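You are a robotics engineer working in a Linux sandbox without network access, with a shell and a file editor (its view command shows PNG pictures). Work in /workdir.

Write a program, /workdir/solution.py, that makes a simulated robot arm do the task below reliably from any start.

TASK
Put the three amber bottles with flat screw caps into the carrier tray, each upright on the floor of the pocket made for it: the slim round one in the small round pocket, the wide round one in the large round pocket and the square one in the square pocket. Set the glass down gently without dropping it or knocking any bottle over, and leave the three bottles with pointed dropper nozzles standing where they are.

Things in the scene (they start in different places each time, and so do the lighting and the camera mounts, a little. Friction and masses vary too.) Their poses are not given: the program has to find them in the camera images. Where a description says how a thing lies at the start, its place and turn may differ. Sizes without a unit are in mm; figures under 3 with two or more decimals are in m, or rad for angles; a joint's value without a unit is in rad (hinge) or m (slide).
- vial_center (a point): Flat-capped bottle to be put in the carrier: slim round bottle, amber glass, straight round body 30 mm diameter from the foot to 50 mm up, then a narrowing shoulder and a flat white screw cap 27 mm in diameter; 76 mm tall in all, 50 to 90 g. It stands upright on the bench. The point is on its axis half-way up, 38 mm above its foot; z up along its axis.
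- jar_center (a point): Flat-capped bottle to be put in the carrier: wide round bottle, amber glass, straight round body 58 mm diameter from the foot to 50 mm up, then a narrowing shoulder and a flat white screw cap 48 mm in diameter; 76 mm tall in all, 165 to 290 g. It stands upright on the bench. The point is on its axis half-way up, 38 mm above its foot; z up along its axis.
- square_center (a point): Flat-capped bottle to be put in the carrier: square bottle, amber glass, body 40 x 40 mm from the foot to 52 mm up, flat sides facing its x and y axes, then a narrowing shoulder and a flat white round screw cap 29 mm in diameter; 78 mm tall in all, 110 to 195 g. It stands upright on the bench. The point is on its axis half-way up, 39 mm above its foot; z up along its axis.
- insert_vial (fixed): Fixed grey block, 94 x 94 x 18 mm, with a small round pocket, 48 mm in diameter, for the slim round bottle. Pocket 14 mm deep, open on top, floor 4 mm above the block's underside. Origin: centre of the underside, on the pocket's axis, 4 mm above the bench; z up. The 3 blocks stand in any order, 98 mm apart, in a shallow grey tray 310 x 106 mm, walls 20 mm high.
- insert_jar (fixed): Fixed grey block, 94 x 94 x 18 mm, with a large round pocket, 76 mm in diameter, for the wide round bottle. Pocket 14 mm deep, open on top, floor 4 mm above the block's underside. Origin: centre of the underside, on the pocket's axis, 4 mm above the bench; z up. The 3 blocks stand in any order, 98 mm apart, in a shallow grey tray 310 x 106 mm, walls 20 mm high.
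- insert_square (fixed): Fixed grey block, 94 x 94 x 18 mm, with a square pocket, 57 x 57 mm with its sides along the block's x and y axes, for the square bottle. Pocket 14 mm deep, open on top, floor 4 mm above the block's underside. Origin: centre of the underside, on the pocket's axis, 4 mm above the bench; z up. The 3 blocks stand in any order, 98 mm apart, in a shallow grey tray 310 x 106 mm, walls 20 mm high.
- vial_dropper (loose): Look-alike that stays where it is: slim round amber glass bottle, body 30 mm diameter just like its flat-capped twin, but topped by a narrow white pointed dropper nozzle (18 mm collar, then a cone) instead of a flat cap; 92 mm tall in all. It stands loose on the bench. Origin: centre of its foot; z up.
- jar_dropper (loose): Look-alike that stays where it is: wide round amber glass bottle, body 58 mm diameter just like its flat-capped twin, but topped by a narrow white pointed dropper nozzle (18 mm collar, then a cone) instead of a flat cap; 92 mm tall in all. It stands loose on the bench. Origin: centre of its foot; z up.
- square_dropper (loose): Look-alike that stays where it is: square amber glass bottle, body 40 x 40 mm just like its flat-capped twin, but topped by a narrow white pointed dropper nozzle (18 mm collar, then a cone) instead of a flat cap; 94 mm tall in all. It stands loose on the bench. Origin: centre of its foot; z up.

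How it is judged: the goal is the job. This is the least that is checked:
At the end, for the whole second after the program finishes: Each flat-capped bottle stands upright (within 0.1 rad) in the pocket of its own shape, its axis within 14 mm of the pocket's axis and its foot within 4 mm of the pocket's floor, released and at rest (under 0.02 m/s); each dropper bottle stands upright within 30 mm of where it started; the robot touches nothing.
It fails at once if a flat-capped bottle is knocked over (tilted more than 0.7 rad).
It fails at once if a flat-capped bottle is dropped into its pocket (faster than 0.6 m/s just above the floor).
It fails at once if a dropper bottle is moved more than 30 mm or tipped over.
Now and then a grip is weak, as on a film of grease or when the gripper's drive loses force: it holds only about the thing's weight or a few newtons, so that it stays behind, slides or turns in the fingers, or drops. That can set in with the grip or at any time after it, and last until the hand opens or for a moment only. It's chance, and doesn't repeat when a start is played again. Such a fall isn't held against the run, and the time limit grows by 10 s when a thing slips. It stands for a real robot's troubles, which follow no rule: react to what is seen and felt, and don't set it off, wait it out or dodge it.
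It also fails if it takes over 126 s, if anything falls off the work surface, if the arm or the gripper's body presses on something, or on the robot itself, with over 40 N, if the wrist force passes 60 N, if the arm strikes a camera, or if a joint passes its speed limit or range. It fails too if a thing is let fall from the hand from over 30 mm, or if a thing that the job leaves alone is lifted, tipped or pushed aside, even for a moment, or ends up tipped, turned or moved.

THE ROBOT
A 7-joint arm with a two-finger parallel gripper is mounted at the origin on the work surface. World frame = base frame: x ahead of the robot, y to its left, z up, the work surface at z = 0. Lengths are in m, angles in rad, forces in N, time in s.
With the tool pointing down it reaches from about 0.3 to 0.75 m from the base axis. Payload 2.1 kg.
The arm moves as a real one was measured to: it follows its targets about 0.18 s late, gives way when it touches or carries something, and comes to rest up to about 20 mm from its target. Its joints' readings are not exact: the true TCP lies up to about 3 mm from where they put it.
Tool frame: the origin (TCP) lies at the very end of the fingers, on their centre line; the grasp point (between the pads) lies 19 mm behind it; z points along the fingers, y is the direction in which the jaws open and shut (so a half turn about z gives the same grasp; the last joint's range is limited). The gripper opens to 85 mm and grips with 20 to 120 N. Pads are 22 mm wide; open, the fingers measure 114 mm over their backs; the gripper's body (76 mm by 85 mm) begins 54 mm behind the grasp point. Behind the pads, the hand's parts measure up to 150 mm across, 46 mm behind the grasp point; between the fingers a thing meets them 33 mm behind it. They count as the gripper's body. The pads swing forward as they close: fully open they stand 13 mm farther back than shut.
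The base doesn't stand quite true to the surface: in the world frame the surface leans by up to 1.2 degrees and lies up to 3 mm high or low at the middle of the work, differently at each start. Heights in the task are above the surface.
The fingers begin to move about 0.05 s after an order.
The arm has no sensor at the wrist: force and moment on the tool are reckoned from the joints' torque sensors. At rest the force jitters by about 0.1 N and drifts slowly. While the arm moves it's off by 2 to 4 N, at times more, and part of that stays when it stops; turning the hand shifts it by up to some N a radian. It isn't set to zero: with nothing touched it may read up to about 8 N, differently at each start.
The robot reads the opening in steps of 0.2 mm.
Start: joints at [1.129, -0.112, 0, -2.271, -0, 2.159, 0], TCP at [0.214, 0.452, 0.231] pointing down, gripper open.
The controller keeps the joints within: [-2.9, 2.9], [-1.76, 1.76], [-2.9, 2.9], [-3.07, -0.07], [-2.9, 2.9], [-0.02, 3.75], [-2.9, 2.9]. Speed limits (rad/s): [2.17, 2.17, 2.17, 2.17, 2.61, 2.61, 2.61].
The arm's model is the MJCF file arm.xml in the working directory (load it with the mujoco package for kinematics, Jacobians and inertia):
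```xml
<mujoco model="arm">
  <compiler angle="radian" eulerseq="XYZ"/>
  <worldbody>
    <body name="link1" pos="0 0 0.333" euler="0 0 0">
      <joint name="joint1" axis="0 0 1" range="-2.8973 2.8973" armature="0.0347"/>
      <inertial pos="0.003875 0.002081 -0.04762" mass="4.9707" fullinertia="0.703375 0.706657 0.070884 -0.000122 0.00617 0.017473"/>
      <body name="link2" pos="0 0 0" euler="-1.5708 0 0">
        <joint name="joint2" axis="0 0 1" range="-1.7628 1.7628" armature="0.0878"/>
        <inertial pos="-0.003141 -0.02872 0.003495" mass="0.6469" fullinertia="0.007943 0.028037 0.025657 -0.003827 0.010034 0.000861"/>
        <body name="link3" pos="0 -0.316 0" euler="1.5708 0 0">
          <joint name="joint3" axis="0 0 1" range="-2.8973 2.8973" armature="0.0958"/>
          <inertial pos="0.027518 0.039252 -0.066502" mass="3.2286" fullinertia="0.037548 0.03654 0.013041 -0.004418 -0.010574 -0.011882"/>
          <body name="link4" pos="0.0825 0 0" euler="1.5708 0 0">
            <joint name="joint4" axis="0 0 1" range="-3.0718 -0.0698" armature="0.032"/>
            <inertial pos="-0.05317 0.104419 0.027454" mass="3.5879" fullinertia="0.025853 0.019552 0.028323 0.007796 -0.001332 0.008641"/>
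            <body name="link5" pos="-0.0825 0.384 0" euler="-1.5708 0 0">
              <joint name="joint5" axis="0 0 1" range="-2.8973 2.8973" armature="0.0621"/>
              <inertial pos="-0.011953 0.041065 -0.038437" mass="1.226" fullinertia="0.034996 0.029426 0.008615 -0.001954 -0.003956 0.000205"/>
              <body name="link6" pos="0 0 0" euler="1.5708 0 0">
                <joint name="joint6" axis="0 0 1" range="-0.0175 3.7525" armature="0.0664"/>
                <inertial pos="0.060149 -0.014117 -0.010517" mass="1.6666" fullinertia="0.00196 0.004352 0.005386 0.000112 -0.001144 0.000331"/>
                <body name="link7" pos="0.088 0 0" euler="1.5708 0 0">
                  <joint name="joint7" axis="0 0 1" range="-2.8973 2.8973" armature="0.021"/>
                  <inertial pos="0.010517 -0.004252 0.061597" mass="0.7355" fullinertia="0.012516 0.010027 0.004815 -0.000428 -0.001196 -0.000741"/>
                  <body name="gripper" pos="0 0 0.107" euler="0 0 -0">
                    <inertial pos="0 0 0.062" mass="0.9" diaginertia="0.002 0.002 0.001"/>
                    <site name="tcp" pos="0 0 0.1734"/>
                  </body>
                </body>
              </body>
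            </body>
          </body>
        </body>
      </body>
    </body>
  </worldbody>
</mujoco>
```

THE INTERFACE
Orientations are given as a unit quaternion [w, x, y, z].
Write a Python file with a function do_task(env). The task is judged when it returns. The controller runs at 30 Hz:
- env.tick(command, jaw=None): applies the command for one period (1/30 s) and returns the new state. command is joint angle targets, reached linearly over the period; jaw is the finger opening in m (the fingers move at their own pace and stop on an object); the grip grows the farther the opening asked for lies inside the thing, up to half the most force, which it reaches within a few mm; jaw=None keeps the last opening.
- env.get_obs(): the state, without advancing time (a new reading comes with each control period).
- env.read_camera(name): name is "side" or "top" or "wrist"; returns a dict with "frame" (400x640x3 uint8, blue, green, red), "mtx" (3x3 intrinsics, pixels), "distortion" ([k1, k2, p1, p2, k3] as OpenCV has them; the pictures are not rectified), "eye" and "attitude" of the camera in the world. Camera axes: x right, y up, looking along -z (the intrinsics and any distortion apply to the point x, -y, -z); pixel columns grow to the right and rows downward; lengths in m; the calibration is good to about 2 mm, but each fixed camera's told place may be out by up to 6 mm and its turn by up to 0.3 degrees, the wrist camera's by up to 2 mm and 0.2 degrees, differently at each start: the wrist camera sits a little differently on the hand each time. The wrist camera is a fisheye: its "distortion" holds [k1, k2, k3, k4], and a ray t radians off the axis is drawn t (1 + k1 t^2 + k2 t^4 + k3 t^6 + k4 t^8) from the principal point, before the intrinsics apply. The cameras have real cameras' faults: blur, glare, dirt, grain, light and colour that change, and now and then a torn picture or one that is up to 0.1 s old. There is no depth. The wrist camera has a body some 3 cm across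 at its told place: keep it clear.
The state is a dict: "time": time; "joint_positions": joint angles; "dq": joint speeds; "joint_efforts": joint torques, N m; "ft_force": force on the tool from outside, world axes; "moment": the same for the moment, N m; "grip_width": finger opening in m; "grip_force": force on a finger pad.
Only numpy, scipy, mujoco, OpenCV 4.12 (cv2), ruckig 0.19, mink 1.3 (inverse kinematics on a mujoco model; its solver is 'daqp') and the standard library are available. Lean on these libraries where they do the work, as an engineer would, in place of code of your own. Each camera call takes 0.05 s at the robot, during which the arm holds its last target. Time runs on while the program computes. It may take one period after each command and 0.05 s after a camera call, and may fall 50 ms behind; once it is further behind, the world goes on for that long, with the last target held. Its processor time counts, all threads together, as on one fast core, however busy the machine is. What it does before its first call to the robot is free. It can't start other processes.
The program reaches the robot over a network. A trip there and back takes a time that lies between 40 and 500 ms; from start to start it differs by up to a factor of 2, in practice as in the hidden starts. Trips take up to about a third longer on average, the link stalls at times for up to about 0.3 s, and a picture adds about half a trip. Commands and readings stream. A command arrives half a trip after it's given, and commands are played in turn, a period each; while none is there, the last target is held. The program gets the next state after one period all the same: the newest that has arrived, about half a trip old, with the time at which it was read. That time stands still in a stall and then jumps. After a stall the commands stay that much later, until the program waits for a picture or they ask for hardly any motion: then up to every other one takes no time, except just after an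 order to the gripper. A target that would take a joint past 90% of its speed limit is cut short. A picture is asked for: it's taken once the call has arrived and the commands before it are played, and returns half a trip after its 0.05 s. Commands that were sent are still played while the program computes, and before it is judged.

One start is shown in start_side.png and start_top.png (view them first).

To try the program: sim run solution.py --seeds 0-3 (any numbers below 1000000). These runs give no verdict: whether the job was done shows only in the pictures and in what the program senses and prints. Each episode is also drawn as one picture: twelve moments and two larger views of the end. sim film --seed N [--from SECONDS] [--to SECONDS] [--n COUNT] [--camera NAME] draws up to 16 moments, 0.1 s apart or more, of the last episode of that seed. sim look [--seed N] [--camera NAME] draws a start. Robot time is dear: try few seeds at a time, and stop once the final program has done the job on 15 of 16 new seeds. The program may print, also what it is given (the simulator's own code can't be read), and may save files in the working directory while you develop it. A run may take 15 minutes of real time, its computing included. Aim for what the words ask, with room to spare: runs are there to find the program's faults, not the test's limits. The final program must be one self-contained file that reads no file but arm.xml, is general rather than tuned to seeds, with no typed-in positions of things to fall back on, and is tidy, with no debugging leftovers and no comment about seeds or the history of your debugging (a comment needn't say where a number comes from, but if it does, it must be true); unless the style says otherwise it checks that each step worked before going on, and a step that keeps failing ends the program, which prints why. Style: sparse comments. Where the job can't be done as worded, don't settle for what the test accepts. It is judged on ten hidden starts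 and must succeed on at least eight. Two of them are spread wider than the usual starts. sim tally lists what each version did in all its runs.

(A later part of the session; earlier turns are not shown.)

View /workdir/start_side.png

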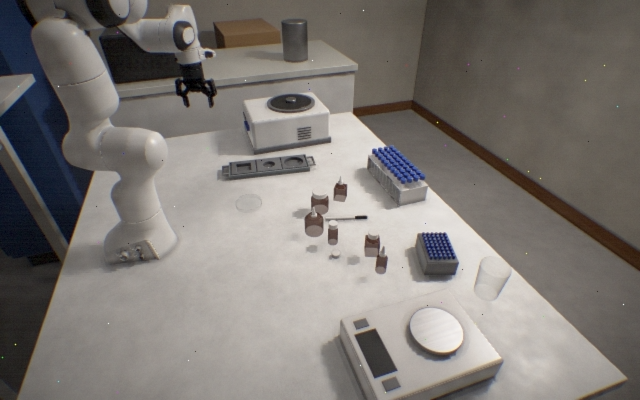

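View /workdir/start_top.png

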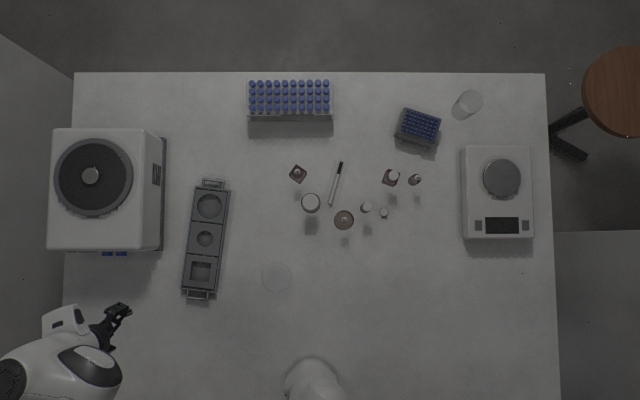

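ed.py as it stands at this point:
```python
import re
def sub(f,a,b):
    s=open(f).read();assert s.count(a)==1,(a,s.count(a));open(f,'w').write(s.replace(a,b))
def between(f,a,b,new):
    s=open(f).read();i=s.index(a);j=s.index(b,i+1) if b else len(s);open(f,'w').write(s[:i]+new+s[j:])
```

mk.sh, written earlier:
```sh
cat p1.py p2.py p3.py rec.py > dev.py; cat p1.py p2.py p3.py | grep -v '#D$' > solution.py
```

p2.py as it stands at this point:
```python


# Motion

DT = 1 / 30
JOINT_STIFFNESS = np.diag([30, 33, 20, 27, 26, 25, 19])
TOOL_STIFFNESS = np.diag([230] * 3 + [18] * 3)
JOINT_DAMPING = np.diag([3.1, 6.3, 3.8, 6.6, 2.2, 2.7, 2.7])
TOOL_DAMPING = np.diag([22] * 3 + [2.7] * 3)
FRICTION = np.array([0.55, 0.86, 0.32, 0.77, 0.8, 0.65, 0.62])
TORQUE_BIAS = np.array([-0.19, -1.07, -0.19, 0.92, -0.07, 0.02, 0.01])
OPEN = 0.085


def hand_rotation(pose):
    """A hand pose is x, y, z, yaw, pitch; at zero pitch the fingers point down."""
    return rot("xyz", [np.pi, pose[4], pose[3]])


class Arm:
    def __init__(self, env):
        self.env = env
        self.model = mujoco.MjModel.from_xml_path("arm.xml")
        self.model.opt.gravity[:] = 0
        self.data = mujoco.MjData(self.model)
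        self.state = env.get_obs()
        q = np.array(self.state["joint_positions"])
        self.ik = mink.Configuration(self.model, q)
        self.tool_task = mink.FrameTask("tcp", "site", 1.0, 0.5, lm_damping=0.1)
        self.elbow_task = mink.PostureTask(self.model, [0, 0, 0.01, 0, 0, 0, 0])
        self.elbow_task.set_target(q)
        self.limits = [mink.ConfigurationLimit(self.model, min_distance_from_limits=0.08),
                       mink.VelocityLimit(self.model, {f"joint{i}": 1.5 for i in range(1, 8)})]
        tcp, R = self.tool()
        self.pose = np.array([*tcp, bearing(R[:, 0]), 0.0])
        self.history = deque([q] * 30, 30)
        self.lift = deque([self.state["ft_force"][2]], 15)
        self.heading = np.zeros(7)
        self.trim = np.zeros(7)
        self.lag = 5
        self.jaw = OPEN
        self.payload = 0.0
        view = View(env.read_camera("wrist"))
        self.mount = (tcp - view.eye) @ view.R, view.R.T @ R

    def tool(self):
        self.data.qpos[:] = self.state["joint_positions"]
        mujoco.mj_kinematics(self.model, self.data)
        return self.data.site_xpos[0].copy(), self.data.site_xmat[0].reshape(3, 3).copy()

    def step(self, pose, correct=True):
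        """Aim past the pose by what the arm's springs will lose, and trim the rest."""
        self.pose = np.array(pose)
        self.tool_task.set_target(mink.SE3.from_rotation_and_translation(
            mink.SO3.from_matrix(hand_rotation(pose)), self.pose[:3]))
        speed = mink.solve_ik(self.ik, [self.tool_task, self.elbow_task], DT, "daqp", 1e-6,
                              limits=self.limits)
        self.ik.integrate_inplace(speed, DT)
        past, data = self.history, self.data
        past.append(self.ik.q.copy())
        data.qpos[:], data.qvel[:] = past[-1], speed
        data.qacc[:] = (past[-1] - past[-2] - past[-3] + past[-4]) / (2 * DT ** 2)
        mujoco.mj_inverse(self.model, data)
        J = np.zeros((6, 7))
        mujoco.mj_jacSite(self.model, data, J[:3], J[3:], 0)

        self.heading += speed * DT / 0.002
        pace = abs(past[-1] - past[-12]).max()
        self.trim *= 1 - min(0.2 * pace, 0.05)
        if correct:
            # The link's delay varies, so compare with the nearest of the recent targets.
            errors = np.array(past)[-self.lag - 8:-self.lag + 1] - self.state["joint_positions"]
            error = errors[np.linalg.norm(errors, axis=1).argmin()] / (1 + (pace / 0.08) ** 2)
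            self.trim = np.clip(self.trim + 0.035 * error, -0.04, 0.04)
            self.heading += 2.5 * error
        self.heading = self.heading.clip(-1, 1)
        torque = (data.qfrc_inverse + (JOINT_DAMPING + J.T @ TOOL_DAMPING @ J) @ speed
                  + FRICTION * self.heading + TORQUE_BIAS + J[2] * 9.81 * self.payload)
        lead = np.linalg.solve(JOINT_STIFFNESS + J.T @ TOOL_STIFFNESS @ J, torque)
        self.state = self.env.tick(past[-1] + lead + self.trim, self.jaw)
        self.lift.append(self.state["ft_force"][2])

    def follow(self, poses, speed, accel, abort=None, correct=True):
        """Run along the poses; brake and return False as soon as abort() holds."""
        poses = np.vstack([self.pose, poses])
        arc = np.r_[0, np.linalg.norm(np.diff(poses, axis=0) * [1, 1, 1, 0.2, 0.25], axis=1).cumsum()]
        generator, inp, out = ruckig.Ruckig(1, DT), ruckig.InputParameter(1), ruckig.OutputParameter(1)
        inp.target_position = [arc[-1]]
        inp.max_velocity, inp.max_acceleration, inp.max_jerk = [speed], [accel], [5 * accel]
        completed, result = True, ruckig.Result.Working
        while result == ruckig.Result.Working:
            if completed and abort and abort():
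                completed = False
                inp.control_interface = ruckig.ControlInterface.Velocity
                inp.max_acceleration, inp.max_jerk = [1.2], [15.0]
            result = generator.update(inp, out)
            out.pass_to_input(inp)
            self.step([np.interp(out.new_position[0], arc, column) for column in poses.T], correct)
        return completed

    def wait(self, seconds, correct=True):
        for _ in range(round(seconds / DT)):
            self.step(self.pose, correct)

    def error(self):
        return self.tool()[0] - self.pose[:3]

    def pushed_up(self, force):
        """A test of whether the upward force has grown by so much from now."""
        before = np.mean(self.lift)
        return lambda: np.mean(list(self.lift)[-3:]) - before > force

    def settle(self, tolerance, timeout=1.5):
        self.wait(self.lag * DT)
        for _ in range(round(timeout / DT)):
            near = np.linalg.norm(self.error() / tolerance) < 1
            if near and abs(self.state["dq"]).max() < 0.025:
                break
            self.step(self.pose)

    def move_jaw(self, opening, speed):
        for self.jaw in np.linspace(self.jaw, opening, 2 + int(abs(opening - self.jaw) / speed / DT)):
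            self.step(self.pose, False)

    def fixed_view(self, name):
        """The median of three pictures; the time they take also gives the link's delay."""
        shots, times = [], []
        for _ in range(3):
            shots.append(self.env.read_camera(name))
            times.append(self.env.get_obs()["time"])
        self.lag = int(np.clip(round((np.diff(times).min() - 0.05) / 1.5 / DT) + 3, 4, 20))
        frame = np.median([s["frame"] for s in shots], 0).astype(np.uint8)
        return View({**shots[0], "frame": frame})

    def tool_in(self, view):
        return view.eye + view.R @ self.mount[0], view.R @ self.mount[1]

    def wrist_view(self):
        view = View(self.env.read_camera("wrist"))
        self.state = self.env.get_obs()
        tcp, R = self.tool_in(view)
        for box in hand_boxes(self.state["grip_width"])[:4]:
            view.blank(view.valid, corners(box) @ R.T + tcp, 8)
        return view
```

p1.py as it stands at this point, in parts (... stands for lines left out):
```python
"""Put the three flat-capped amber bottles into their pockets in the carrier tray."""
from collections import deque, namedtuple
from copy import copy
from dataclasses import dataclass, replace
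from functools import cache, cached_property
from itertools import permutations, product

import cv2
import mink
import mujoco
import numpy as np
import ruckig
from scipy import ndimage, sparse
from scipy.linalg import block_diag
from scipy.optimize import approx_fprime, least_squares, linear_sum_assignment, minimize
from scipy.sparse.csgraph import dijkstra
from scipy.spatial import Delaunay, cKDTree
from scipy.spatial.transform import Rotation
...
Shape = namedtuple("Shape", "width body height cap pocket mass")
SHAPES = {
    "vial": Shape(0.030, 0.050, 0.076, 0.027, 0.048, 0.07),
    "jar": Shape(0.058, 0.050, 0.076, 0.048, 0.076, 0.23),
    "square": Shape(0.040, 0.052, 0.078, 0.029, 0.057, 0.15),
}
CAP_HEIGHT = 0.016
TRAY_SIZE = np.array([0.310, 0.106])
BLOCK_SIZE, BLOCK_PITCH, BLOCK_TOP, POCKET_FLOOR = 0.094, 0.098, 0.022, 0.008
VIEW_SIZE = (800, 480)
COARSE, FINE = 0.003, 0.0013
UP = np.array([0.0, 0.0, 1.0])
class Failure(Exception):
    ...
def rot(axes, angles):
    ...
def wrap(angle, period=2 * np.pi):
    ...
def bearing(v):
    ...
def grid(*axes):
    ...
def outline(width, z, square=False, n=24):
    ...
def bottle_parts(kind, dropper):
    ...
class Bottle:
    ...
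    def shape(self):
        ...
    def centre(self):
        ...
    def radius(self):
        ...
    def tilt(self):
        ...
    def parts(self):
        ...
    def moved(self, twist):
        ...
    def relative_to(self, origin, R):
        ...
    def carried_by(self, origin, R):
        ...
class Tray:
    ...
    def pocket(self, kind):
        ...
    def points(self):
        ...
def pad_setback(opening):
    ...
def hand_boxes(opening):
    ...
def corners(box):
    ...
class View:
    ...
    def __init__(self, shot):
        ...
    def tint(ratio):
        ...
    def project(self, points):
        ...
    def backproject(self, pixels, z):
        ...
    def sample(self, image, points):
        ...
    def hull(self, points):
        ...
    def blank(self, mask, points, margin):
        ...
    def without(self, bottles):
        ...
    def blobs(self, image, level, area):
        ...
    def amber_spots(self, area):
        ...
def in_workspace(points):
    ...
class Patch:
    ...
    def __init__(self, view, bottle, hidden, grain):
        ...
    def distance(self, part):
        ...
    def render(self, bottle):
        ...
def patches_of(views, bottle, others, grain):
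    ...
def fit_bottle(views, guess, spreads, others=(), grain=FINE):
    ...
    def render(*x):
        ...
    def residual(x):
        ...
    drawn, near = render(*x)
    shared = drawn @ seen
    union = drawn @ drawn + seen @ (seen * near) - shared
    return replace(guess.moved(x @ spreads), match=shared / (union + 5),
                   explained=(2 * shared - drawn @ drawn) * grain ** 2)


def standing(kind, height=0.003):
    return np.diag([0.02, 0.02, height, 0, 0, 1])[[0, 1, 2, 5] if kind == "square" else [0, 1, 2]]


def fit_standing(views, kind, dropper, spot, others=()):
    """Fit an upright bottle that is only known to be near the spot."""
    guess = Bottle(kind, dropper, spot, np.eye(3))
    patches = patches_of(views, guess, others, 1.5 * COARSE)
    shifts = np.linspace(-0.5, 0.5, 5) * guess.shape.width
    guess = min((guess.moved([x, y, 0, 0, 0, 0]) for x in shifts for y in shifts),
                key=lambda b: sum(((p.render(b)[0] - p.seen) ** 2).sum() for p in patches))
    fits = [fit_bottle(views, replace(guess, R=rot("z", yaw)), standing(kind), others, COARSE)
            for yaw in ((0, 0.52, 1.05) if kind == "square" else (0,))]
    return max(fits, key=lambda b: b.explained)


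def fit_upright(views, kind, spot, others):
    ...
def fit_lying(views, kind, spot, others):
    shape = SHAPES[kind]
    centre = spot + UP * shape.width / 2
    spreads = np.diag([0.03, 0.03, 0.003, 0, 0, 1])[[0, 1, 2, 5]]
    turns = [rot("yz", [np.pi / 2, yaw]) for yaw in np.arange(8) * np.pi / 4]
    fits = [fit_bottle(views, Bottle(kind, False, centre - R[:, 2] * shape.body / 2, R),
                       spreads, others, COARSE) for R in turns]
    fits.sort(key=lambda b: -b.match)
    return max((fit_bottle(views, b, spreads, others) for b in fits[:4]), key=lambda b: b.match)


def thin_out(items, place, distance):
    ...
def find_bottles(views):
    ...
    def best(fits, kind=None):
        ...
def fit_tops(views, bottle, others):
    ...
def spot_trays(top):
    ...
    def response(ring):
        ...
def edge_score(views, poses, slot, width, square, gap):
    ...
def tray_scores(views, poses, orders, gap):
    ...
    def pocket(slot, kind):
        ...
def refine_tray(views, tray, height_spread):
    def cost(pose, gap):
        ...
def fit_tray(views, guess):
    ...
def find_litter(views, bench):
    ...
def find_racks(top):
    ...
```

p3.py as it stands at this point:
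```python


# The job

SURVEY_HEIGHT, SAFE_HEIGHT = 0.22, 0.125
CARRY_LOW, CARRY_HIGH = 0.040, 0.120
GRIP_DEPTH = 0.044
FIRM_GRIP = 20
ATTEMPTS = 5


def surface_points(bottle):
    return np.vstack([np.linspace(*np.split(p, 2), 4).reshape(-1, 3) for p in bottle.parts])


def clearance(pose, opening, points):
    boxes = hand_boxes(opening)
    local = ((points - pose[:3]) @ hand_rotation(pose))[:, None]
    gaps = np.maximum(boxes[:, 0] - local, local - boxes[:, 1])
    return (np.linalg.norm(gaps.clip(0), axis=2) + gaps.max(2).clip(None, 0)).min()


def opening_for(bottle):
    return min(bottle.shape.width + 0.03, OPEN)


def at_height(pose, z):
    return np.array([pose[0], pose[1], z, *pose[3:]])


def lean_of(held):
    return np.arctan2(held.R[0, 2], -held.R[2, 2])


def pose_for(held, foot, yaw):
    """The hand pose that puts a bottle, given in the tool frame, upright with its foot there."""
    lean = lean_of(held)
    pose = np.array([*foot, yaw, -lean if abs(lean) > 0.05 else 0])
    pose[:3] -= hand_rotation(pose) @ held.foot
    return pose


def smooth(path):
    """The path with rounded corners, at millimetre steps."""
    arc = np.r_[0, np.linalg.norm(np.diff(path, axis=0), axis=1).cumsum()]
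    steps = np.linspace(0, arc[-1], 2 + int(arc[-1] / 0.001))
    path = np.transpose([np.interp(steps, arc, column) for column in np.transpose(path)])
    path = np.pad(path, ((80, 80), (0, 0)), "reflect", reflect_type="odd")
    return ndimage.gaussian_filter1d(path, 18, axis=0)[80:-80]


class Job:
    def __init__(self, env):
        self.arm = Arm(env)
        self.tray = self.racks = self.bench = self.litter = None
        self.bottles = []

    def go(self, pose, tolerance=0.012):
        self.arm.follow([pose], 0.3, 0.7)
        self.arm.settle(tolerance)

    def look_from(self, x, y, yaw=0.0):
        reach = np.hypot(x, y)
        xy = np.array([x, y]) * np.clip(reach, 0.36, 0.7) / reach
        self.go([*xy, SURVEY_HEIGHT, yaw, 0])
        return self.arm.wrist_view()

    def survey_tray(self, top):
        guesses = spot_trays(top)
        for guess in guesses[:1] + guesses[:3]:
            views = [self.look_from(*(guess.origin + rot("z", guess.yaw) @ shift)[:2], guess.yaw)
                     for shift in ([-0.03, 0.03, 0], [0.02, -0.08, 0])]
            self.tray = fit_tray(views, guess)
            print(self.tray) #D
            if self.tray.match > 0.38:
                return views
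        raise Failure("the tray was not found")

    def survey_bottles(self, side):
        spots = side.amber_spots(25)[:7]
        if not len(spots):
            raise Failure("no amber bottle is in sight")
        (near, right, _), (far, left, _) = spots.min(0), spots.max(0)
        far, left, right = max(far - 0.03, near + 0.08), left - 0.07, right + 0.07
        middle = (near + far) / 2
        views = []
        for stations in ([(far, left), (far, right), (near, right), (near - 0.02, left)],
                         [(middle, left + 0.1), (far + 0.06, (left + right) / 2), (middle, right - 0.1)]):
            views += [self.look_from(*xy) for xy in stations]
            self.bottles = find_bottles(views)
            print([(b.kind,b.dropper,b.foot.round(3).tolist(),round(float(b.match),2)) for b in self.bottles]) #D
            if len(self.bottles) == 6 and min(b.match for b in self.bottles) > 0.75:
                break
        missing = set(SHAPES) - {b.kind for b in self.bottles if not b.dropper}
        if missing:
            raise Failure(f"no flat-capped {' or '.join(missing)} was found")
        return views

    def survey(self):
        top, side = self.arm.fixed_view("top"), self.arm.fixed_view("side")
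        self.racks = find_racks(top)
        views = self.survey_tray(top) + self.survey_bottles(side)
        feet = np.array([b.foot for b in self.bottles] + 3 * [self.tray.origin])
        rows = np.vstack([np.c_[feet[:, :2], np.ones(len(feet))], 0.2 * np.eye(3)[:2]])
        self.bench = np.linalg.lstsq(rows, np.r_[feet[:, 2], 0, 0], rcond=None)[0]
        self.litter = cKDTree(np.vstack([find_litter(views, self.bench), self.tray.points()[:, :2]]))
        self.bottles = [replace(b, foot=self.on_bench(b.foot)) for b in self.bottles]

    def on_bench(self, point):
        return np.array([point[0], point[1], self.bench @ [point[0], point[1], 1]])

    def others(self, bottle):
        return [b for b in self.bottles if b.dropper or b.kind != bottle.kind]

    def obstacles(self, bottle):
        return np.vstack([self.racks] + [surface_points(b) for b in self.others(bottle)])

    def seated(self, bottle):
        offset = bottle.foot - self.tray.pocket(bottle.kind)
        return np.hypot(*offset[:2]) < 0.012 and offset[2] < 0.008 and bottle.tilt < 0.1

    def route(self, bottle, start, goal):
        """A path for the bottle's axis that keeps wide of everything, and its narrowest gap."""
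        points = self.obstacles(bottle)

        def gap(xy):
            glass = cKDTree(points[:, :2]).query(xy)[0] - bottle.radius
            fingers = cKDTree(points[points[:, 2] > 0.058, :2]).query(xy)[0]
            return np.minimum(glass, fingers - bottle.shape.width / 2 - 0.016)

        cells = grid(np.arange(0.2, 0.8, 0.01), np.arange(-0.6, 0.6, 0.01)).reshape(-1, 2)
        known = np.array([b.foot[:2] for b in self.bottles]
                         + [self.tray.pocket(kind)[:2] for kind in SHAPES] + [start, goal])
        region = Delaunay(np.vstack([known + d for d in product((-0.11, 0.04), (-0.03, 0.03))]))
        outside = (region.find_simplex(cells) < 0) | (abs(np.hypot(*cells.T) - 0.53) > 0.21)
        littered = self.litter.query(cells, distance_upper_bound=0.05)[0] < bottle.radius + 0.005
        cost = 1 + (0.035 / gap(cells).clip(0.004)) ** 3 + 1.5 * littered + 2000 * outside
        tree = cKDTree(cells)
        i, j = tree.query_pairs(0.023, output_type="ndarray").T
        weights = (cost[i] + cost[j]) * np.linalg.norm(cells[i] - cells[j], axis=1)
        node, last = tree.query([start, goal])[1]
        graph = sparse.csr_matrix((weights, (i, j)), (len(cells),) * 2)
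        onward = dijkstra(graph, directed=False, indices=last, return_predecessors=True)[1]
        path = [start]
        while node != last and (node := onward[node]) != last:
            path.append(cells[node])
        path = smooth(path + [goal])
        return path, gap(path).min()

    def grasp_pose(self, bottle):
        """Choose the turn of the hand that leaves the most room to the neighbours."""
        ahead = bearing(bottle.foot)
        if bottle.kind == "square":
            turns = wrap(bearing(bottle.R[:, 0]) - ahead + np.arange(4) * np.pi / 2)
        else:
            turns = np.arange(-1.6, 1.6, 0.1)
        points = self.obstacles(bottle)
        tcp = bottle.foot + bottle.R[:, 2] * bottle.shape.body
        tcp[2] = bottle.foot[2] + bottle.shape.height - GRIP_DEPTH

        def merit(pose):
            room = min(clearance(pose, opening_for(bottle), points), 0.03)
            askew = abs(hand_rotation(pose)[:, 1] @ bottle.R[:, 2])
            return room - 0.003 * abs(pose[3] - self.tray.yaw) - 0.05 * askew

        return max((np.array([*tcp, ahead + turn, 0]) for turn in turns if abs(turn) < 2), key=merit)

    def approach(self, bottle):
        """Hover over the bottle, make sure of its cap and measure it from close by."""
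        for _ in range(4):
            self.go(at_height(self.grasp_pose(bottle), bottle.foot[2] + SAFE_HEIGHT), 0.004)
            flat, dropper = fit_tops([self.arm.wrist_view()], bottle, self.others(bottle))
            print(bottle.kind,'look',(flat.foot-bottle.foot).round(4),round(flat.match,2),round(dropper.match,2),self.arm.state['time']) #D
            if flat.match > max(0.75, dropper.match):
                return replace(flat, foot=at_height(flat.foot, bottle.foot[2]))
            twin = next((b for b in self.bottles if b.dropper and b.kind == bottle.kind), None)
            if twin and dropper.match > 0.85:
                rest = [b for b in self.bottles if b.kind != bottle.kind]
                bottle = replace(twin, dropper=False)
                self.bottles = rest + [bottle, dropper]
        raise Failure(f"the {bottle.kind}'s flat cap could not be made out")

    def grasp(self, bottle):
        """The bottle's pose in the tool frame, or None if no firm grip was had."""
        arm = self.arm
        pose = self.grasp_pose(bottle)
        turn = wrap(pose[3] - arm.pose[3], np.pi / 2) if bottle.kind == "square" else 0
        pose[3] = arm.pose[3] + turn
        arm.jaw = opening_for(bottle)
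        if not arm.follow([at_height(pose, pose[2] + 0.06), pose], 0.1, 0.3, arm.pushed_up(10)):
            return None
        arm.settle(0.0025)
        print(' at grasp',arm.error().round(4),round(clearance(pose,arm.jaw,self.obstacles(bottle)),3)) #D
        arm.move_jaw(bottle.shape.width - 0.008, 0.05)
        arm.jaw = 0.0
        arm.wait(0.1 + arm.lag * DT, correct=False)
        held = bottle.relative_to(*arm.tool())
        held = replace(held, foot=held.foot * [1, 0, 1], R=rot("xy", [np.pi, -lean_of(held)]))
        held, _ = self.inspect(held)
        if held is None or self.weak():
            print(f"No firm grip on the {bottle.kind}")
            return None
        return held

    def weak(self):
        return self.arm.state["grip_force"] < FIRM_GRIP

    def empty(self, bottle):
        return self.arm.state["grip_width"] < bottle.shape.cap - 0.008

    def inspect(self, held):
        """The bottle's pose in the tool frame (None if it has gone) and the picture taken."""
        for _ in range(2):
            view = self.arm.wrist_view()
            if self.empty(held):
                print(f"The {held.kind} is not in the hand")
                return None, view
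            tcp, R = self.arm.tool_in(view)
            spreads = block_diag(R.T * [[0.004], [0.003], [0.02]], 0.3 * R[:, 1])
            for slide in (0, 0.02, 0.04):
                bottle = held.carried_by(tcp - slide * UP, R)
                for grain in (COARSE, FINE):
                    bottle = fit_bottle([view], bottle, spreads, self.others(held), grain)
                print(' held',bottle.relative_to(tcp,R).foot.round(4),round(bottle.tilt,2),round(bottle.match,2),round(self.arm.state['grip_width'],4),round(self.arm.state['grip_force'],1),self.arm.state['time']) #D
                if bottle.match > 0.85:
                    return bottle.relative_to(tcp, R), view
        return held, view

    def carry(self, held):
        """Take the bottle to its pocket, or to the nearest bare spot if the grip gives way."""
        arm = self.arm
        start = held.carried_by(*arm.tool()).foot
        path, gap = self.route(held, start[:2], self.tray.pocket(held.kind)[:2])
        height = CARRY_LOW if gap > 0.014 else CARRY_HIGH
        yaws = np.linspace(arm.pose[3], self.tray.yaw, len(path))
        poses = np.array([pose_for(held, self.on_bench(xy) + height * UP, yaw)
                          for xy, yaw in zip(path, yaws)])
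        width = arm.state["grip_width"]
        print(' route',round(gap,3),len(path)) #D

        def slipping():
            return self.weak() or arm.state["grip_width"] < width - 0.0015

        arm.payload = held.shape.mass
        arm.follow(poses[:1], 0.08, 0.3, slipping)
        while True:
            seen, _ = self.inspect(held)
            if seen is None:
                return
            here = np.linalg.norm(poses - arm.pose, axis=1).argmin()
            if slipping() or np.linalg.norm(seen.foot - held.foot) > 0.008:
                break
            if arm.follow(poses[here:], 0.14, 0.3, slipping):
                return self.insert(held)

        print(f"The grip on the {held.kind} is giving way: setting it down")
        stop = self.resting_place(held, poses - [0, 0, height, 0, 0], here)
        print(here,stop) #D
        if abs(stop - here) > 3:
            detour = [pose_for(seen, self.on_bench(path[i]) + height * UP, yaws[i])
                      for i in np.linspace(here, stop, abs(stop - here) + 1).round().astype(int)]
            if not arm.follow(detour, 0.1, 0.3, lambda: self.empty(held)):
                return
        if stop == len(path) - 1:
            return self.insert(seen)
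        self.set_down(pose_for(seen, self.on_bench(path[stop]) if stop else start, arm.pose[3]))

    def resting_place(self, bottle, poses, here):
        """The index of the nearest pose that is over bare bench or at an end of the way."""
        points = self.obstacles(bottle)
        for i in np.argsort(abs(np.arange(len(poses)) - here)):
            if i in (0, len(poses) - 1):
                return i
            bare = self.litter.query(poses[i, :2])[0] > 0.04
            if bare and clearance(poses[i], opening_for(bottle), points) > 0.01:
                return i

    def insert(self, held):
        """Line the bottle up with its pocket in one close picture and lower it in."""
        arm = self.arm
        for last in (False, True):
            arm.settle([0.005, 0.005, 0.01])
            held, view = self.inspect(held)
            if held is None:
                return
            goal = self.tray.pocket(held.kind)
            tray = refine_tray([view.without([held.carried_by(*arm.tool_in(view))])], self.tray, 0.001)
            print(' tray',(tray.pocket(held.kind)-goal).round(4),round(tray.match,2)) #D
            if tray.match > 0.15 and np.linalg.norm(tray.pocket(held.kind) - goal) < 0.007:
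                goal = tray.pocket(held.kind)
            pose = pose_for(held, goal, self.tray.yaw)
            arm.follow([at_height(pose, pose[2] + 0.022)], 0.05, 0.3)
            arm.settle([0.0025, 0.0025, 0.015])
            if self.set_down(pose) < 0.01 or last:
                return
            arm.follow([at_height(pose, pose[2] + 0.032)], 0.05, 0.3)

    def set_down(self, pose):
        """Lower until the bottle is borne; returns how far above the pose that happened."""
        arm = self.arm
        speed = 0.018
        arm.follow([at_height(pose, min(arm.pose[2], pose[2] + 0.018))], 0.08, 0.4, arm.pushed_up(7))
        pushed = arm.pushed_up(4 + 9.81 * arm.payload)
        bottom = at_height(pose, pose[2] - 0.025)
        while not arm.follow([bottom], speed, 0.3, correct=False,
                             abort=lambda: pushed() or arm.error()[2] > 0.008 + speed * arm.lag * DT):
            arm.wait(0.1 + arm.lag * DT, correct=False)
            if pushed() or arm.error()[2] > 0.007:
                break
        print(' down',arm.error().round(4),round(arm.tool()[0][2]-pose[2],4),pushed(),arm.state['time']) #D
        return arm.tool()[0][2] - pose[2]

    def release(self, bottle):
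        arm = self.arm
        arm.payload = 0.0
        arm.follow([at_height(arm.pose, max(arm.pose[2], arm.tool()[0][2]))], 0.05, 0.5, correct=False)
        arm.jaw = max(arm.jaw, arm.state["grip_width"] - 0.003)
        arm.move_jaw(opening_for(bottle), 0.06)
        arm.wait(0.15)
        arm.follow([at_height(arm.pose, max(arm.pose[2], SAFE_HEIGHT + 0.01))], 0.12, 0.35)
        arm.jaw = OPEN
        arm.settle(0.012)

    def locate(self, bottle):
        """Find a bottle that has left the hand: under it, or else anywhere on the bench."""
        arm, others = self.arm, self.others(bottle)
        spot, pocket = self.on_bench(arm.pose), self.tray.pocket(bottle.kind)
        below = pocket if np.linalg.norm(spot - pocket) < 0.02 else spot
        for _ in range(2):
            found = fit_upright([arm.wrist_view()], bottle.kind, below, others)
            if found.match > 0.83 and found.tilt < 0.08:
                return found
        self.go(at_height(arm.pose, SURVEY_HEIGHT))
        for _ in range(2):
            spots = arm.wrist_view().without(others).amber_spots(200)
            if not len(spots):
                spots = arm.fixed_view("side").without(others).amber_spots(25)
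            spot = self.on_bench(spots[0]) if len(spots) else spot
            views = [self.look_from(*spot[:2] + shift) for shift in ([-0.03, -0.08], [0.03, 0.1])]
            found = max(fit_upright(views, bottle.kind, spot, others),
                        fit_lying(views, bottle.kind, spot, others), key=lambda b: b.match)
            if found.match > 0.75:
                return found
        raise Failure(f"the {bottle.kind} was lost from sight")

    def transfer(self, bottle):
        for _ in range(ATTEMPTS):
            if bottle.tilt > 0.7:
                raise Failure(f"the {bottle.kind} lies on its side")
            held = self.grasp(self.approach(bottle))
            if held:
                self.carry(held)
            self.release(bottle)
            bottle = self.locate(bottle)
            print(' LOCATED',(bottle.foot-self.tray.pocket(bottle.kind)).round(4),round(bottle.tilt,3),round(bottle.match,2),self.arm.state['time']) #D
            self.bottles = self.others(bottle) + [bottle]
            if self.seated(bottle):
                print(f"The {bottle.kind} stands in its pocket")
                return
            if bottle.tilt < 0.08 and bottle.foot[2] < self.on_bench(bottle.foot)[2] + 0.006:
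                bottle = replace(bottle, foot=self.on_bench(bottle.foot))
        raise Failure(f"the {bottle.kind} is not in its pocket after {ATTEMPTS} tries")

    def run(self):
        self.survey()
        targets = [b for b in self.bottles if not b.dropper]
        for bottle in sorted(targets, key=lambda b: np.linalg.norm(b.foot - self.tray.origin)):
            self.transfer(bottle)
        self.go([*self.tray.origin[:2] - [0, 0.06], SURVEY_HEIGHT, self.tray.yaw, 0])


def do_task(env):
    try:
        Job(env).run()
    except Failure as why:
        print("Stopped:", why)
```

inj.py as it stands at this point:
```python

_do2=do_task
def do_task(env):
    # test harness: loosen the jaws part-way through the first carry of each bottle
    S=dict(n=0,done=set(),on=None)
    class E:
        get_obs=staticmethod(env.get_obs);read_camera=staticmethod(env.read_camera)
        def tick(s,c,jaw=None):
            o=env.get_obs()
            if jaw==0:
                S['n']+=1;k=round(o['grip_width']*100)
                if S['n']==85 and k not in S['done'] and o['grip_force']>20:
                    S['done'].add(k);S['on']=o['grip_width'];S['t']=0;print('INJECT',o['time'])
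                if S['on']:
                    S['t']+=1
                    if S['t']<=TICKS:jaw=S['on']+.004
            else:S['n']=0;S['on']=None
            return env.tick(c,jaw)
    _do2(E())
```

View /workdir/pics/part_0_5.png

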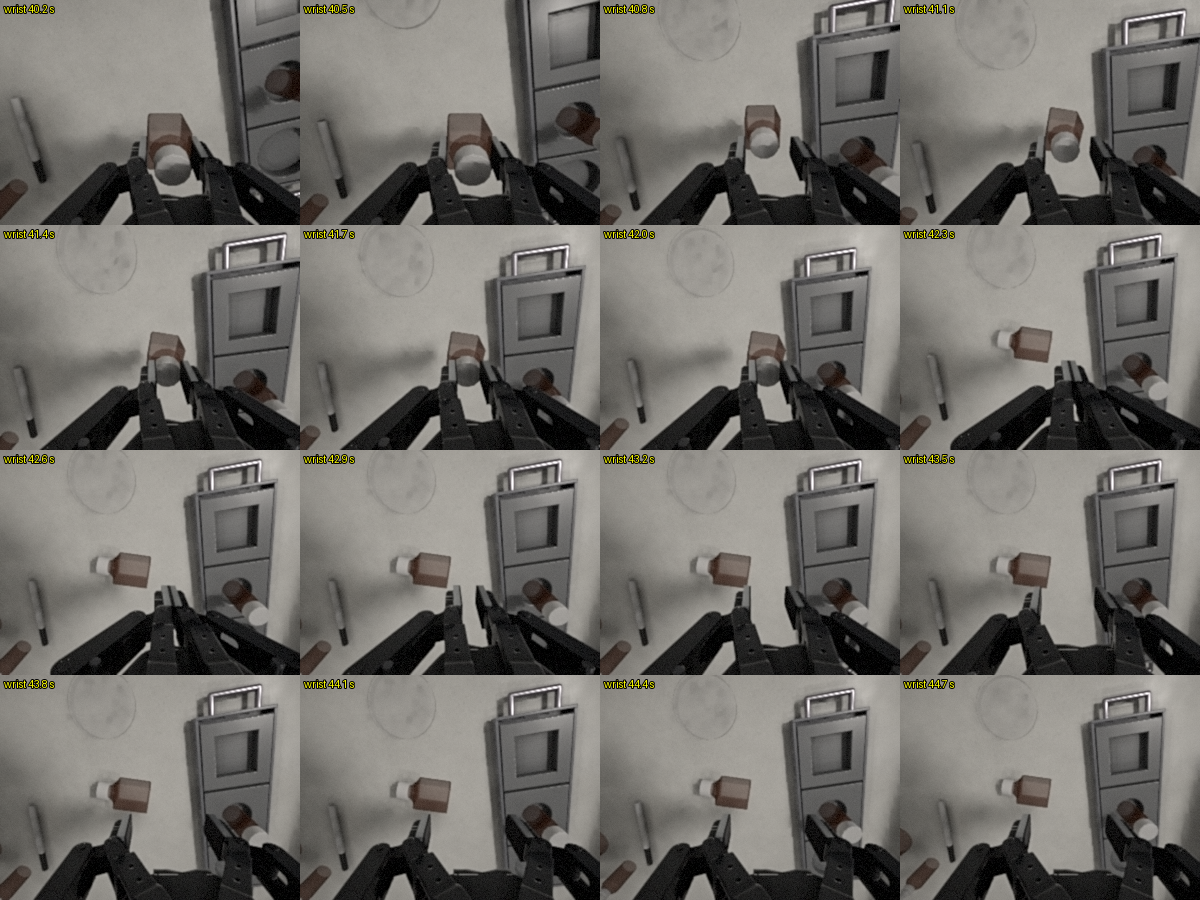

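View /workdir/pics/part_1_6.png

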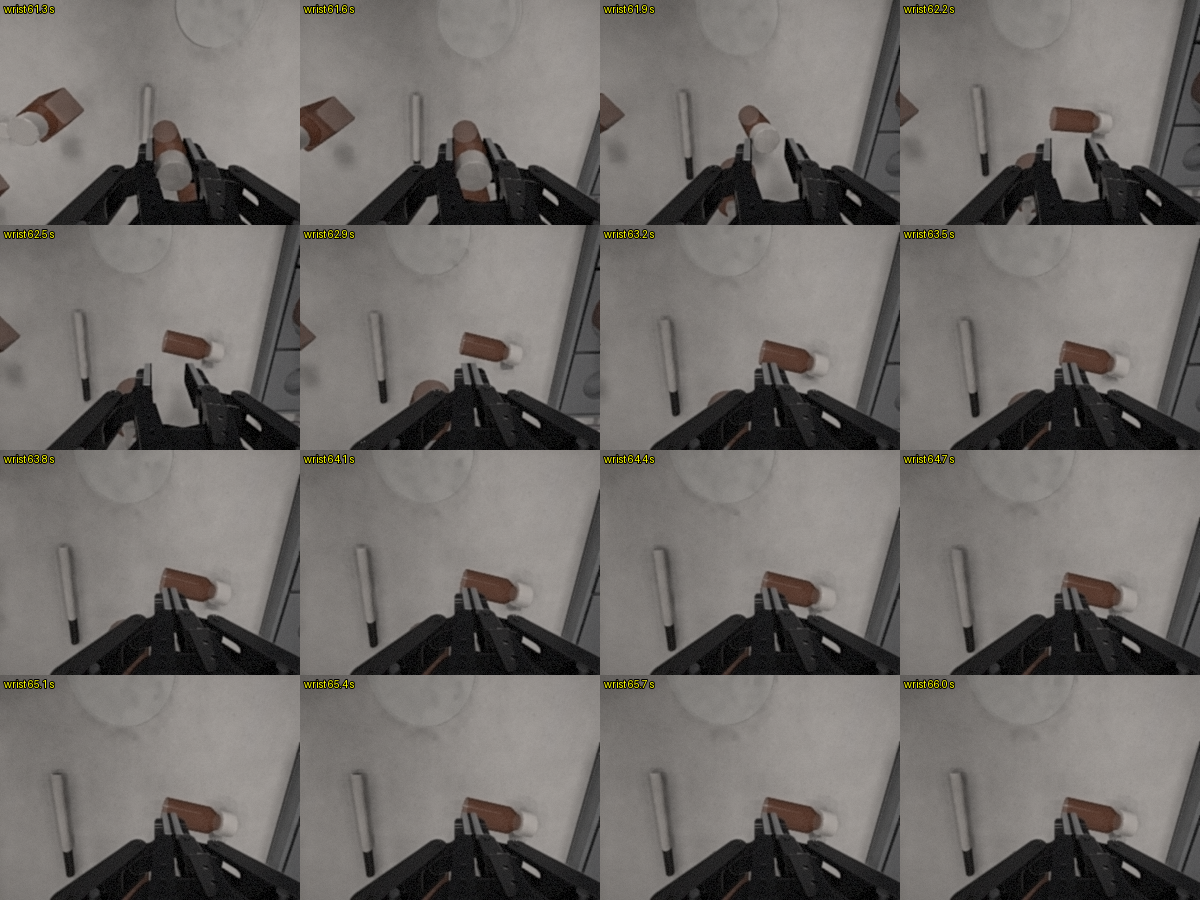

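```bash
cd /workdir; python - <<'E'
from ed import *
f='p2.py'
between(f,'    def step','        past, data','''    def solve(self, ik, pose):
        self.tool_task.set_target(mink.SE3.from_rotation_and_translation(
            mink.SO3.from_matrix(hand_rotation(pose)), pose[:3]))
        speed = mink.solve_ik(ik, [self.tool_task, self.elbow_task], DT, "daqp", 1e-6,
                              limits=self.limits)
        ik.integrate_inplace(speed, DT)
        return speed

    def can_reach(self, poses):
        ik = mink.Configuration(self.model, self.ik.q)
        for start, end in pairwise([self.pose, *poses]):
            for pose in np.linspace(start, end, 20 + int(30 * abs(end - start).sum())):
                self.solve(ik, pose)
            if np.linalg.norm(self.tool_task.compute_error(ik)) > 0.003 or ik.q[3] < -2.85:
                return False
        return True

    def step(self, pose, correct=True):
        """Aim past the pose by what the arm's springs will lose, and trim the rest."""
        self.pose = np.array(pose)
        speed = self.solve(self.ik, self.pose)
''')
sub('p1.py','import permutations','import pairwise, permutations')
sub('p1.py','''    spreads = np.diag([0.03, 0.03, 0.003, 0, 0, 1])[[0, 1, 2, 5]]
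''','')
sub('p1.py','''                       spreads, others, COARSE) for R''','''                       ON_BENCH, others, COARSE) for R''')
sub('p1.py','fit_bottle(views, b, spreads, others) for b','fit_bottle(views, b, ON_BENCH, others) for b')
between('p1.py','def standing','def fit_standing','''ON_BENCH = np.diag([0.02, 0.02, 0.003, 0, 0, 1])[[0, 1, 2, 5]]


def standing(kind):
    return ON_BENCH if kind == "square" else ON_BENCH[:3]


''')
f='p3.py'
sub(f,'flat.match > max(0.75, dropper.match)','flat.match > max(needed, dropper.match + 0.03)')
sub(f,'for _ in range(4):','for needed in (0.8, 0.7, 0.6, 0.5):')
sub(f,'if twin and dropper.match > 0.85:','if twin and dropper.match > max(0.8, flat.match + 0.05):')
between(f,'''        for _ in range(2):
            view = self.arm.wrist_view()''','    def carry','''        for needed in (0.75, 0.55):
            view = self.arm.wrist_view()
            if self.empty(held):
                print(f"The {held.kind} is not in the hand")
                return None, view
            tcp, R = self.arm.tool_in(view)
            spreads = block_diag(R.T * [[0.004], [0.003], [0.02]], 0.3 * R[:, 1])
            fits = []
            for slide in (0, 0.02, 0.04):
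                bottle = held.carried_by(tcp - slide * UP, R)
                for grain in (COARSE, FINE):
                    bottle = fit_bottle([view], bottle, spreads, self.others(held), grain)
                fits.append(replace(bottle, match=bottle.match - slide / 2))
                if bottle.match > 0.9:
                    break
            bottle = max(fits, key=lambda b: b.match)
            print(' held',bottle.relative_to(tcp,R).foot.round(4),round(bottle.tilt,2),round(bottle.match,2),round(self.arm.state['grip_width'],4),round(self.arm.state['grip_force'],1),self.arm.state['time']) #D
            if bottle.match > needed:
                return bottle.relative_to(tcp, R), view
        return held, view

''')
sub(f,'''        stop = self.resting_place(held, poses - [0, 0, height, 0, 0], here)
        print(here,stop) #D
''','''        foot = seen.carried_by(*arm.tool()).foot
        if foot[2] < self.on_bench(foot)[2] + 0.009:
            self.set_down(at_height(arm.pose, arm.pose[2] - 0.005))
            return
        stop = self.resting_place(held, poses - [0, 0, height, 0, 0], here)
        print(here,stop) #D
''')
between(f,'    def set_down','    def locate','''    def set_down(self, held, pose):
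        """Lower until the bottle is borne; returns how far above the pose that happened."""
        arm = self.arm
        speed = 0.018
        pushed = arm.pushed_up(4 + 9.81 * arm.payload)

        def done(slack):
            return pushed() or self.empty(held) or arm.error()[2] > slack

        arm.follow([at_height(pose, min(arm.pose[2], pose[2] + 0.02))], 0.08, 0.4, lambda: done(0.05))
        while not arm.follow([at_height(pose, pose[2] - 0.025)], speed, 0.3,
                             lambda: done(0.008 + speed * arm.lag * DT), correct=False):
            arm.wait(0.1 + arm.lag * DT, correct=False)
            if done(0.007):
                break
        print(' down',arm.error().round(4),round(arm.tool()[0][2]-pose[2],4),pushed(),arm.state['time']) #D
        return arm.tool()[0][2] - pose[2]

    def release(self, bottle):
        arm = self.arm
        arm.payload = 0.0
        relaxed = at_height(arm.pose, max(arm.pose[2], arm.tool()[0][2] - 0.002))
        arm.follow([relaxed], 0.05, 0.5, correct=False)
        arm.jaw = max(arm.jaw, arm.state["grip_width"] - 0.003)
        arm.move_jaw(opening_for(bottle), 0.06)
        arm.wait(0.15)
        clear = backed_off(arm.pose, 0.05)
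        arm.follow([clear, at_height(clear, max(clear[2], SAFE_HEIGHT + 0.01))], 0.12, 0.35)
        arm.jaw = OPEN
        self.go([*arm.pose[:4], 0])

    def righting_grips(self, bottle):
        """Slanted grips on a lying bottle, each with the pitch at which the bottle will stand."""
        axis, ahead = bottle.R[:, 2], bearing(bottle.foot)
        for slant, side in product((0.8, 0.6, 0.35), (1, -1)):
            yaw = ahead + wrap(bearing(side * axis) - ahead)
            pose = np.array([*bottle.foot + 0.038 * axis, yaw, side * slant])
            yield backed_off(pose, -0.15 * bottle.shape.width), side * (slant - np.pi / 2)

    def plan_righting(self, bottle):
        points = np.vstack([self.obstacles(bottle), self.tray.points()])
        shifts = np.arange(-0.15, 0.16, 0.03)
        spots = [self.on_bench(bottle.centre[:2] + shift)
                 for shift in sorted(product(shifts, shifts), key=np.linalg.norm)]
        spots = [s for s in spots if self.litter.query(s[:2])[0] > 0.045 and self.explored(s[:2])]

        def roomy(pose):
            return min(clearance(backed_off(pose, d), opening_for(bottle), points)
                       for d in (0, 0.025, 0.05)) > 0.006

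        for grip, pitch in self.righting_grips(bottle):
            if not (roomy(grip) and self.arm.can_reach([grip])):
                continue
            held = bottle.relative_to(grip[:3], hand_rotation(grip))
            reach = hand_rotation([*grip[:4], pitch]) @ held.foot
            places = ((spot, np.array([*spot - reach, grip[3], pitch])) for spot in spots)
            for spot, place in islice((p for p in places if roomy(p[1])), 0, 16, 4):
                if self.arm.can_reach([grip, at_height(place, TURNING_HEIGHT), place]):
                    return grip, spot
        raise Failure(f"the {bottle.kind} has fallen over where it cannot be stood up")

    def stand_up(self, bottle):
        print(f"The {bottle.kind} has fallen over: standing it up")
        arm = self.arm
        grip, spot = self.plan_righting(bottle)
        held = bottle.relative_to(grip[:3], hand_rotation(grip))
        ready = backed_off(grip, 0.05)
        arm.jaw = opening_for(bottle)
        arm.follow([at_height(ready, TURNING_HEIGHT)], 0.25, 0.6)
        self.go(ready, 0.005)
        seen = fit_bottle([arm.wrist_view()], bottle, ON_BENCH[[0, 1, 3]], self.others(bottle))
        print(' lying',(seen.centre-bottle.centre).round(4),seen.match,grip.round(3),spot.round(3)) #D
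        if seen.match < 0.6:
            return
        grip[:3] += seen.centre - bottle.centre
        if not arm.follow([grip], 0.06, 0.3, arm.pushed_up(10)):
            return
        self.close_on(bottle)
        if self.weak() or self.empty(bottle):
            return
        arm.payload = bottle.shape.mass
        arm.follow([at_height(grip, TURNING_HEIGHT)], 0.15, 0.4)
        self.go(at_height(pose_for(held, spot, grip[3]), TURNING_HEIGHT))
        held, _ = self.inspect(held)
        if held:
            self.set_down(held, pose_for(held, spot, grip[3]))

''')
sub(f,'self.set_down(at_height(arm','self.set_down(held, at_height(arm')
sub(f,'''        self.set_down(pose_for(seen, self.on_bench(path[stop]) if stop else start, arm.pose[3]))''','''        floor = self.on_bench(path[stop]) if stop else start
        self.set_down(held, pose_for(seen, floor, arm.pose[3]))''')
sub(f,'self.set_down(pose) <','self.set_down(held, pose) <')
between(f,'''        arm.settle(0.0025)
''','        held = bottle.relative_to(*arm.tool())','''        self.close_on(bottle)
''')
sub(f,'    def weak','''    def close_on(self, bottle):
        arm = self.arm
        arm.settle(0.0025)
        arm.move_jaw(bottle.shape.width - 0.008, 0.05)
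        arm.jaw = 0.0
        arm.wait(0.1 + arm.lag * DT, correct=False)

    def weak''')
sub(f,'''        self.close_on(bottle)
        if self.weak() or self.empty(bottle):
''','''        self.close_on(bottle)
        held, _ = self.inspect(held)
        if held is None or self.weak():
''')
sub(f,'def lean_of','''def backed_off(pose, distance):
    return np.array([*pose[:3] - distance * hand_rotation(pose)[:, 2], *pose[3:]])


def lean_of''')
sub(f,'SURVEY_HEIGHT, SAFE_HEIGHT = 0.22, 0.125','SURVEY_HEIGHT, TURNING_HEIGHT, SAFE_HEIGHT = 0.22, 0.15, 0.125')
between(f,'        known = np.array([b.foot','        littered','''        outside = ~self.explored(cells)
''')
sub(f,'    def route','''    def explored(self, xy):
        """Whether points are in easy reach and among, or just short of, the bottles and pockets."""
        known = np.array([b.foot for b in self.bottles] + [self.tray.pocket(k) for k in SHAPES])
        region = np.vstack([known[:, :2] + d for d in product((-0.11, 0.04), (-0.03, 0.03))])
        return (Delaunay(region).find_simplex(xy) >= 0) & (abs(np.hypot(*xy.T) - 0.53) < 0.21)

    def route''')
sub(f,'''        for _ in range(2):
            found = fit_upright([arm.wrist_view()], bottle.kind, below, others)
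            if found.match > 0.83''','''        for needed in (0.8, 0.68):
            found = fit_upright([arm.wrist_view()], bottle.kind, below, others)
            print(' under',round(found.match,2),round(found.tilt,2)) #D
            if found.match > needed''')
sub(f,'if found.match > 0.75:','if found.match > 0.7:')
between(f,'                raise Failure(f"the {bottle.kind} lies','            self.release(bottle)','''                self.stand_up(bottle)
            elif held := self.grasp(self.approach(bottle)):
                self.carry(held)
''')
sub('inj.py',"k not in S['done']","k==KIND and k not in S['done']")
sub('inj.py',"S['n']==85","S['n']==80")
E
cat > lay.py <<'E'

_carry=Job.carry
def carry(self,held):
    # test harness: lay the first bottle on its side on bare bench
    if getattr(self,'laid',0):return _carry(self,held)
    self.laid=1;arm=self.arm
    c=grid(np.arange(.4,.6,.01),np.arange(-.25,.2,.01)).reshape(-1,2);xy=c[self.litter.query(c)[0].argmax()]
    self.go(at_height(arm.pose,.17));self.go([*xy,.17,1.0,0]);self.go([*xy,.17,1.0,.95]);self.go([*xy,.028+held.shape.width*.41,1.0,.95],.003)
    arm.jaw=OPEN;arm.wait(1)
Job.carry=carry
E
sh mk.sh; (cat dev.py inj.py; echo "TICKS=12;KIND=3") > dev_drop.py; cat dev.py lay.py > dev_lay.py; sim run dev_drop.py --seeds 6 | cut -c1-200;  sim run dev_lay.py --seeds 0,7 | cut -c1-200
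```

```text
seed 6: stopped at 55.05 s: the program stopped with an error, or used up its computing time (55.05 s, 3.64 s of it while the program computed)
  peaks (forces smoothed over 0.04 s; joint_speed as a share of its limit): {'wrist_N': 8.12, 'joint_speed': 0.5}
  printed:
    Traceback (most recent call last):
      File "/workdir/dev_drop.py", line 1130, in do_task
        _do2(E())
        ~~~~^^^^^
      File "/workdir/dev_drop.py", line 1108, in do_task
        try:_do(E())
            ~~~^^^^^
      File "/workdir/dev_drop.py", line 1092, in do_task
        Job(env).run()
        ~~~~~~~~~~~~^^
      File "/workdir/dev_drop.py", line 1086, in run
        self.transfer(bottle)
        ~~~~~~~~~~~~~^^^^^^^^
      File "/workdir/dev_drop.py", line 1068, in transfer
        self.stand_up(bottle)
        ~~~~~~~~~~~~~^^^^^^^^
      File "/workdir/dev_drop.py", line 1018, in stand_up
        grip, spot = self.plan_righting(bottle)
                     ~~~~~~~~~~~~~~~~~~^^^^^^^^
      File "/workdir/dev_drop.py", line 1010, in plan_righting
        for spot, place in islice((p for p in places if roomy(p[1])), 0, 16, 4):
                           ^^^^^^
    NameError: name 'islice' is not defined. Did you mean: 'slice'?
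    Tray(origin=array([0.46907501, 0.28124631, 0.00172406]), yaw=np.float64(-0.06596955177453312), order=('square', 'jar', 'vial'), match=np.float64(0.7162339791822904))
    [('vial', False, [0.556, -0.098, -0.001], 0.91), ('vial', True, [0.418, -0.299, 0.005], 0.8), ('jar', False, [0.668, -0.02, 0.001], 0.9), ('jar', True, [0.585, 0.039, 0.001], 0.95), ('square', Fal
    jar look [-0.0001  0.0039 -0.0011] 0.81 0.33 20.7583
     held [-0.0036  0.0003  0.0339] 0.0 0.98 0.0554 63.9 24.45
     route 0.027 409
     held [-0.004   0.0004  0.0338] 0.0 0.98 0.0552 65.7 25.0667
     held [-0.004   0.0005  0.0335] 0.0 0.97 0.0552 65.7 29.425
     tray [-0.0018  0.0021  0.0002] 0.44
     down [0.0025 0.0015 0.0129] 0.0019 True 32.9667
     under 0.81 0.02
     LOCATED [ 0.0005  0.0033 -0.0011] 0.02 0.81 36.1083
    The jar stands in its pocket
    vial look [-0.0027  0.0039 -0.0003] 0.9 0.67 38.5917
     held [-0.0016  0.0003  0.0333] 0.0 0.98 0.0276 59.7 42.775
     route 0.038 412
     held [-0.0016  0.0003  0.0335] 0.01 0.98 0.0276 59.6 44.2167
    INJECT 45.5167
     held [0.0049 0.0053 0.0704] 0.24 0.44 0.0316 0.0 46.1583
     held [ 0.0037 -0.0015  0.0778] 0.17 0.2 0.0316 0.0 46.45
    The grip on the vial is giving way: setting it down
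    179 179
     down [ 0.001   0.0019 -0.0025] 0.0261 False 47.3
     under 0.63 0.1
     under 0.63 0.11
     LOCATED [-0.0799 -0.1524  0.0034] 1.571 0.91 54.9917
    The vial has fallen over: standing it up
    data/r_469656.pkl
seed 6 drawn, picture: /workdir/pics/film_19_6.png
1 run
seed 0: stopped at 40.85 s: the program stopped with an error, or used up its computing time (40.85 s, 3.57 s of it while the program computed)
  peaks (forces smoothed over 0.04 s; joint_speed as a share of its limit): {'wrist_N': 5.11, 'joint_speed': 0.74}
  printed:
    Traceback (most recent call last):
      File "/workdir/dev_lay.py", line 1108, in do_task
        try:_do(E())
            ~~~^^^^^
      File "/workdir/dev_lay.py", line 1092, in do_task
        Job(env).run()
        ~~~~~~~~~~~~^^
      File "/workdir/dev_lay.py", line 1086, in run
        self.transfer(bottle)
        ~~~~~~~~~~~~~^^^^^^^^
      File "/workdir/dev_lay.py", line 1068, in transfer
        self.stand_up(bottle)
        ~~~~~~~~~~~~~^^^^^^^^
      File "/workdir/dev_lay.py", line 1018, in stand_up
        grip, spot = self.plan_righting(bottle)
                     ~~~~~~~~~~~~~~~~~~^^^^^^^^
      File "/workdir/dev_lay.py", line 1010, in plan_righting
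        for spot, place in islice((p for p in places if roomy(p[1])), 0, 16, 4):
                           ^^^^^^
    NameError: name 'islice' is not defined. Did you mean: 'slice'?
    Tray(origin=array([0.52271263, 0.29711079, 0.00387231]), yaw=np.float64(0.09657497481813528), order=('jar', 'vial', 'square'), match=np.float64(0.7251605668867264))
    [('vial', False, [0.589, -0.274, 0.001], 0.9), ('vial', True, [0.651, -0.145, 0.001], 0.91), ('jar', False, [0.475, -0.102, 0.0], 0.95), ('jar', True, [0.723, -0.392, 0.002], 0.91), ('square', Fal
    square look [-0.003   0.0009 -0.0013] 0.96 0.71 19.2083
     held [0.0009 0.0003 0.0352] 0.0 0.98 0.0387 60.3 22.3417
     under 0.6 0.22
     under 0.59 0.21
     LOCATED [-0.0564 -0.1666  0.0067] 1.571 0.85 40.7917
    The square has fallen over: standing it up
    data/r_433225.pkl
seed 7: stopped at 40.48 s: the program stopped with an error, or used up its computing time (40.48 s, 2.52 s of it while the program computed)
  peaks (forces smoothed over 0.04 s; joint_speed as a share of its limit): {'wrist_N': 4.26, 'joint_speed': 0.65}
  printed:
    Traceback (most recent call last):
      File "/workdir/dev_lay.py", line 1108, in do_task
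        try:_do(E())
            ~~~^^^^^
      File "/workdir/dev_lay.py", line 1092, in do_task
        Job(env).run()
        ~~~~~~~~~~~~^^
      File "/workdir/dev_lay.py", line 1086, in run
        self.transfer(bottle)
        ~~~~~~~~~~~~~^^^^^^^^
      File "/workdir/dev_lay.py", line 1068, in transfer
        self.stand_up(bottle)
        ~~~~~~~~~~~~~^^^^^^^^
      File "/workdir/dev_lay.py", line 1018, in stand_up
        grip, spot = self.plan_righting(bottle)
                     ~~~~~~~~~~~~~~~~~~^^^^^^^^
      File "/workdir/dev_lay.py", line 1010, in plan_righting
        for spot, place in islice((p for p in places if roomy(p[1])), 0, 16, 4):
                           ^^^^^^
    NameError: name 'islice' is not defined. Did you mean: 'slice'?
    Tray(origin=array([0.41768394, 0.31962553, 0.00365384]), yaw=np.float64(-0.16561765102180254), order=('jar', 'square', 'vial'), match=np.float64(0.7462260399188722))
    [('vial', False, [0.568, -0.301, -0.002], 0.92), ('vial', True, [0.482, 0.061, -0.002], 0.9), ('jar', False, [0.618, -0.017, 0.0], 0.94), ('jar', True, [0.446, -0.134, -0.002], 0.93), ('square', F
    jar look [-0.0021  0.003  -0.0011] 0.93 0.34 18.525
     held [-0.0033  0.0015  0.0325] 0.02 0.95 0.0556 64.7 22.2083
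     under 0.51 0.19
     under 0.52 0.19
     LOCATED [ 0.1022 -0.1832  0.0142] 1.571 0.93 40.425
    The jar has fallen over: standing it up
    data/r_400881.pkl
seed 0 drawn, picture: /workdir/pics/film_21_0.png
seed 7 drawn, picture: /workdir/pics/film_21_7.png
2 run
```

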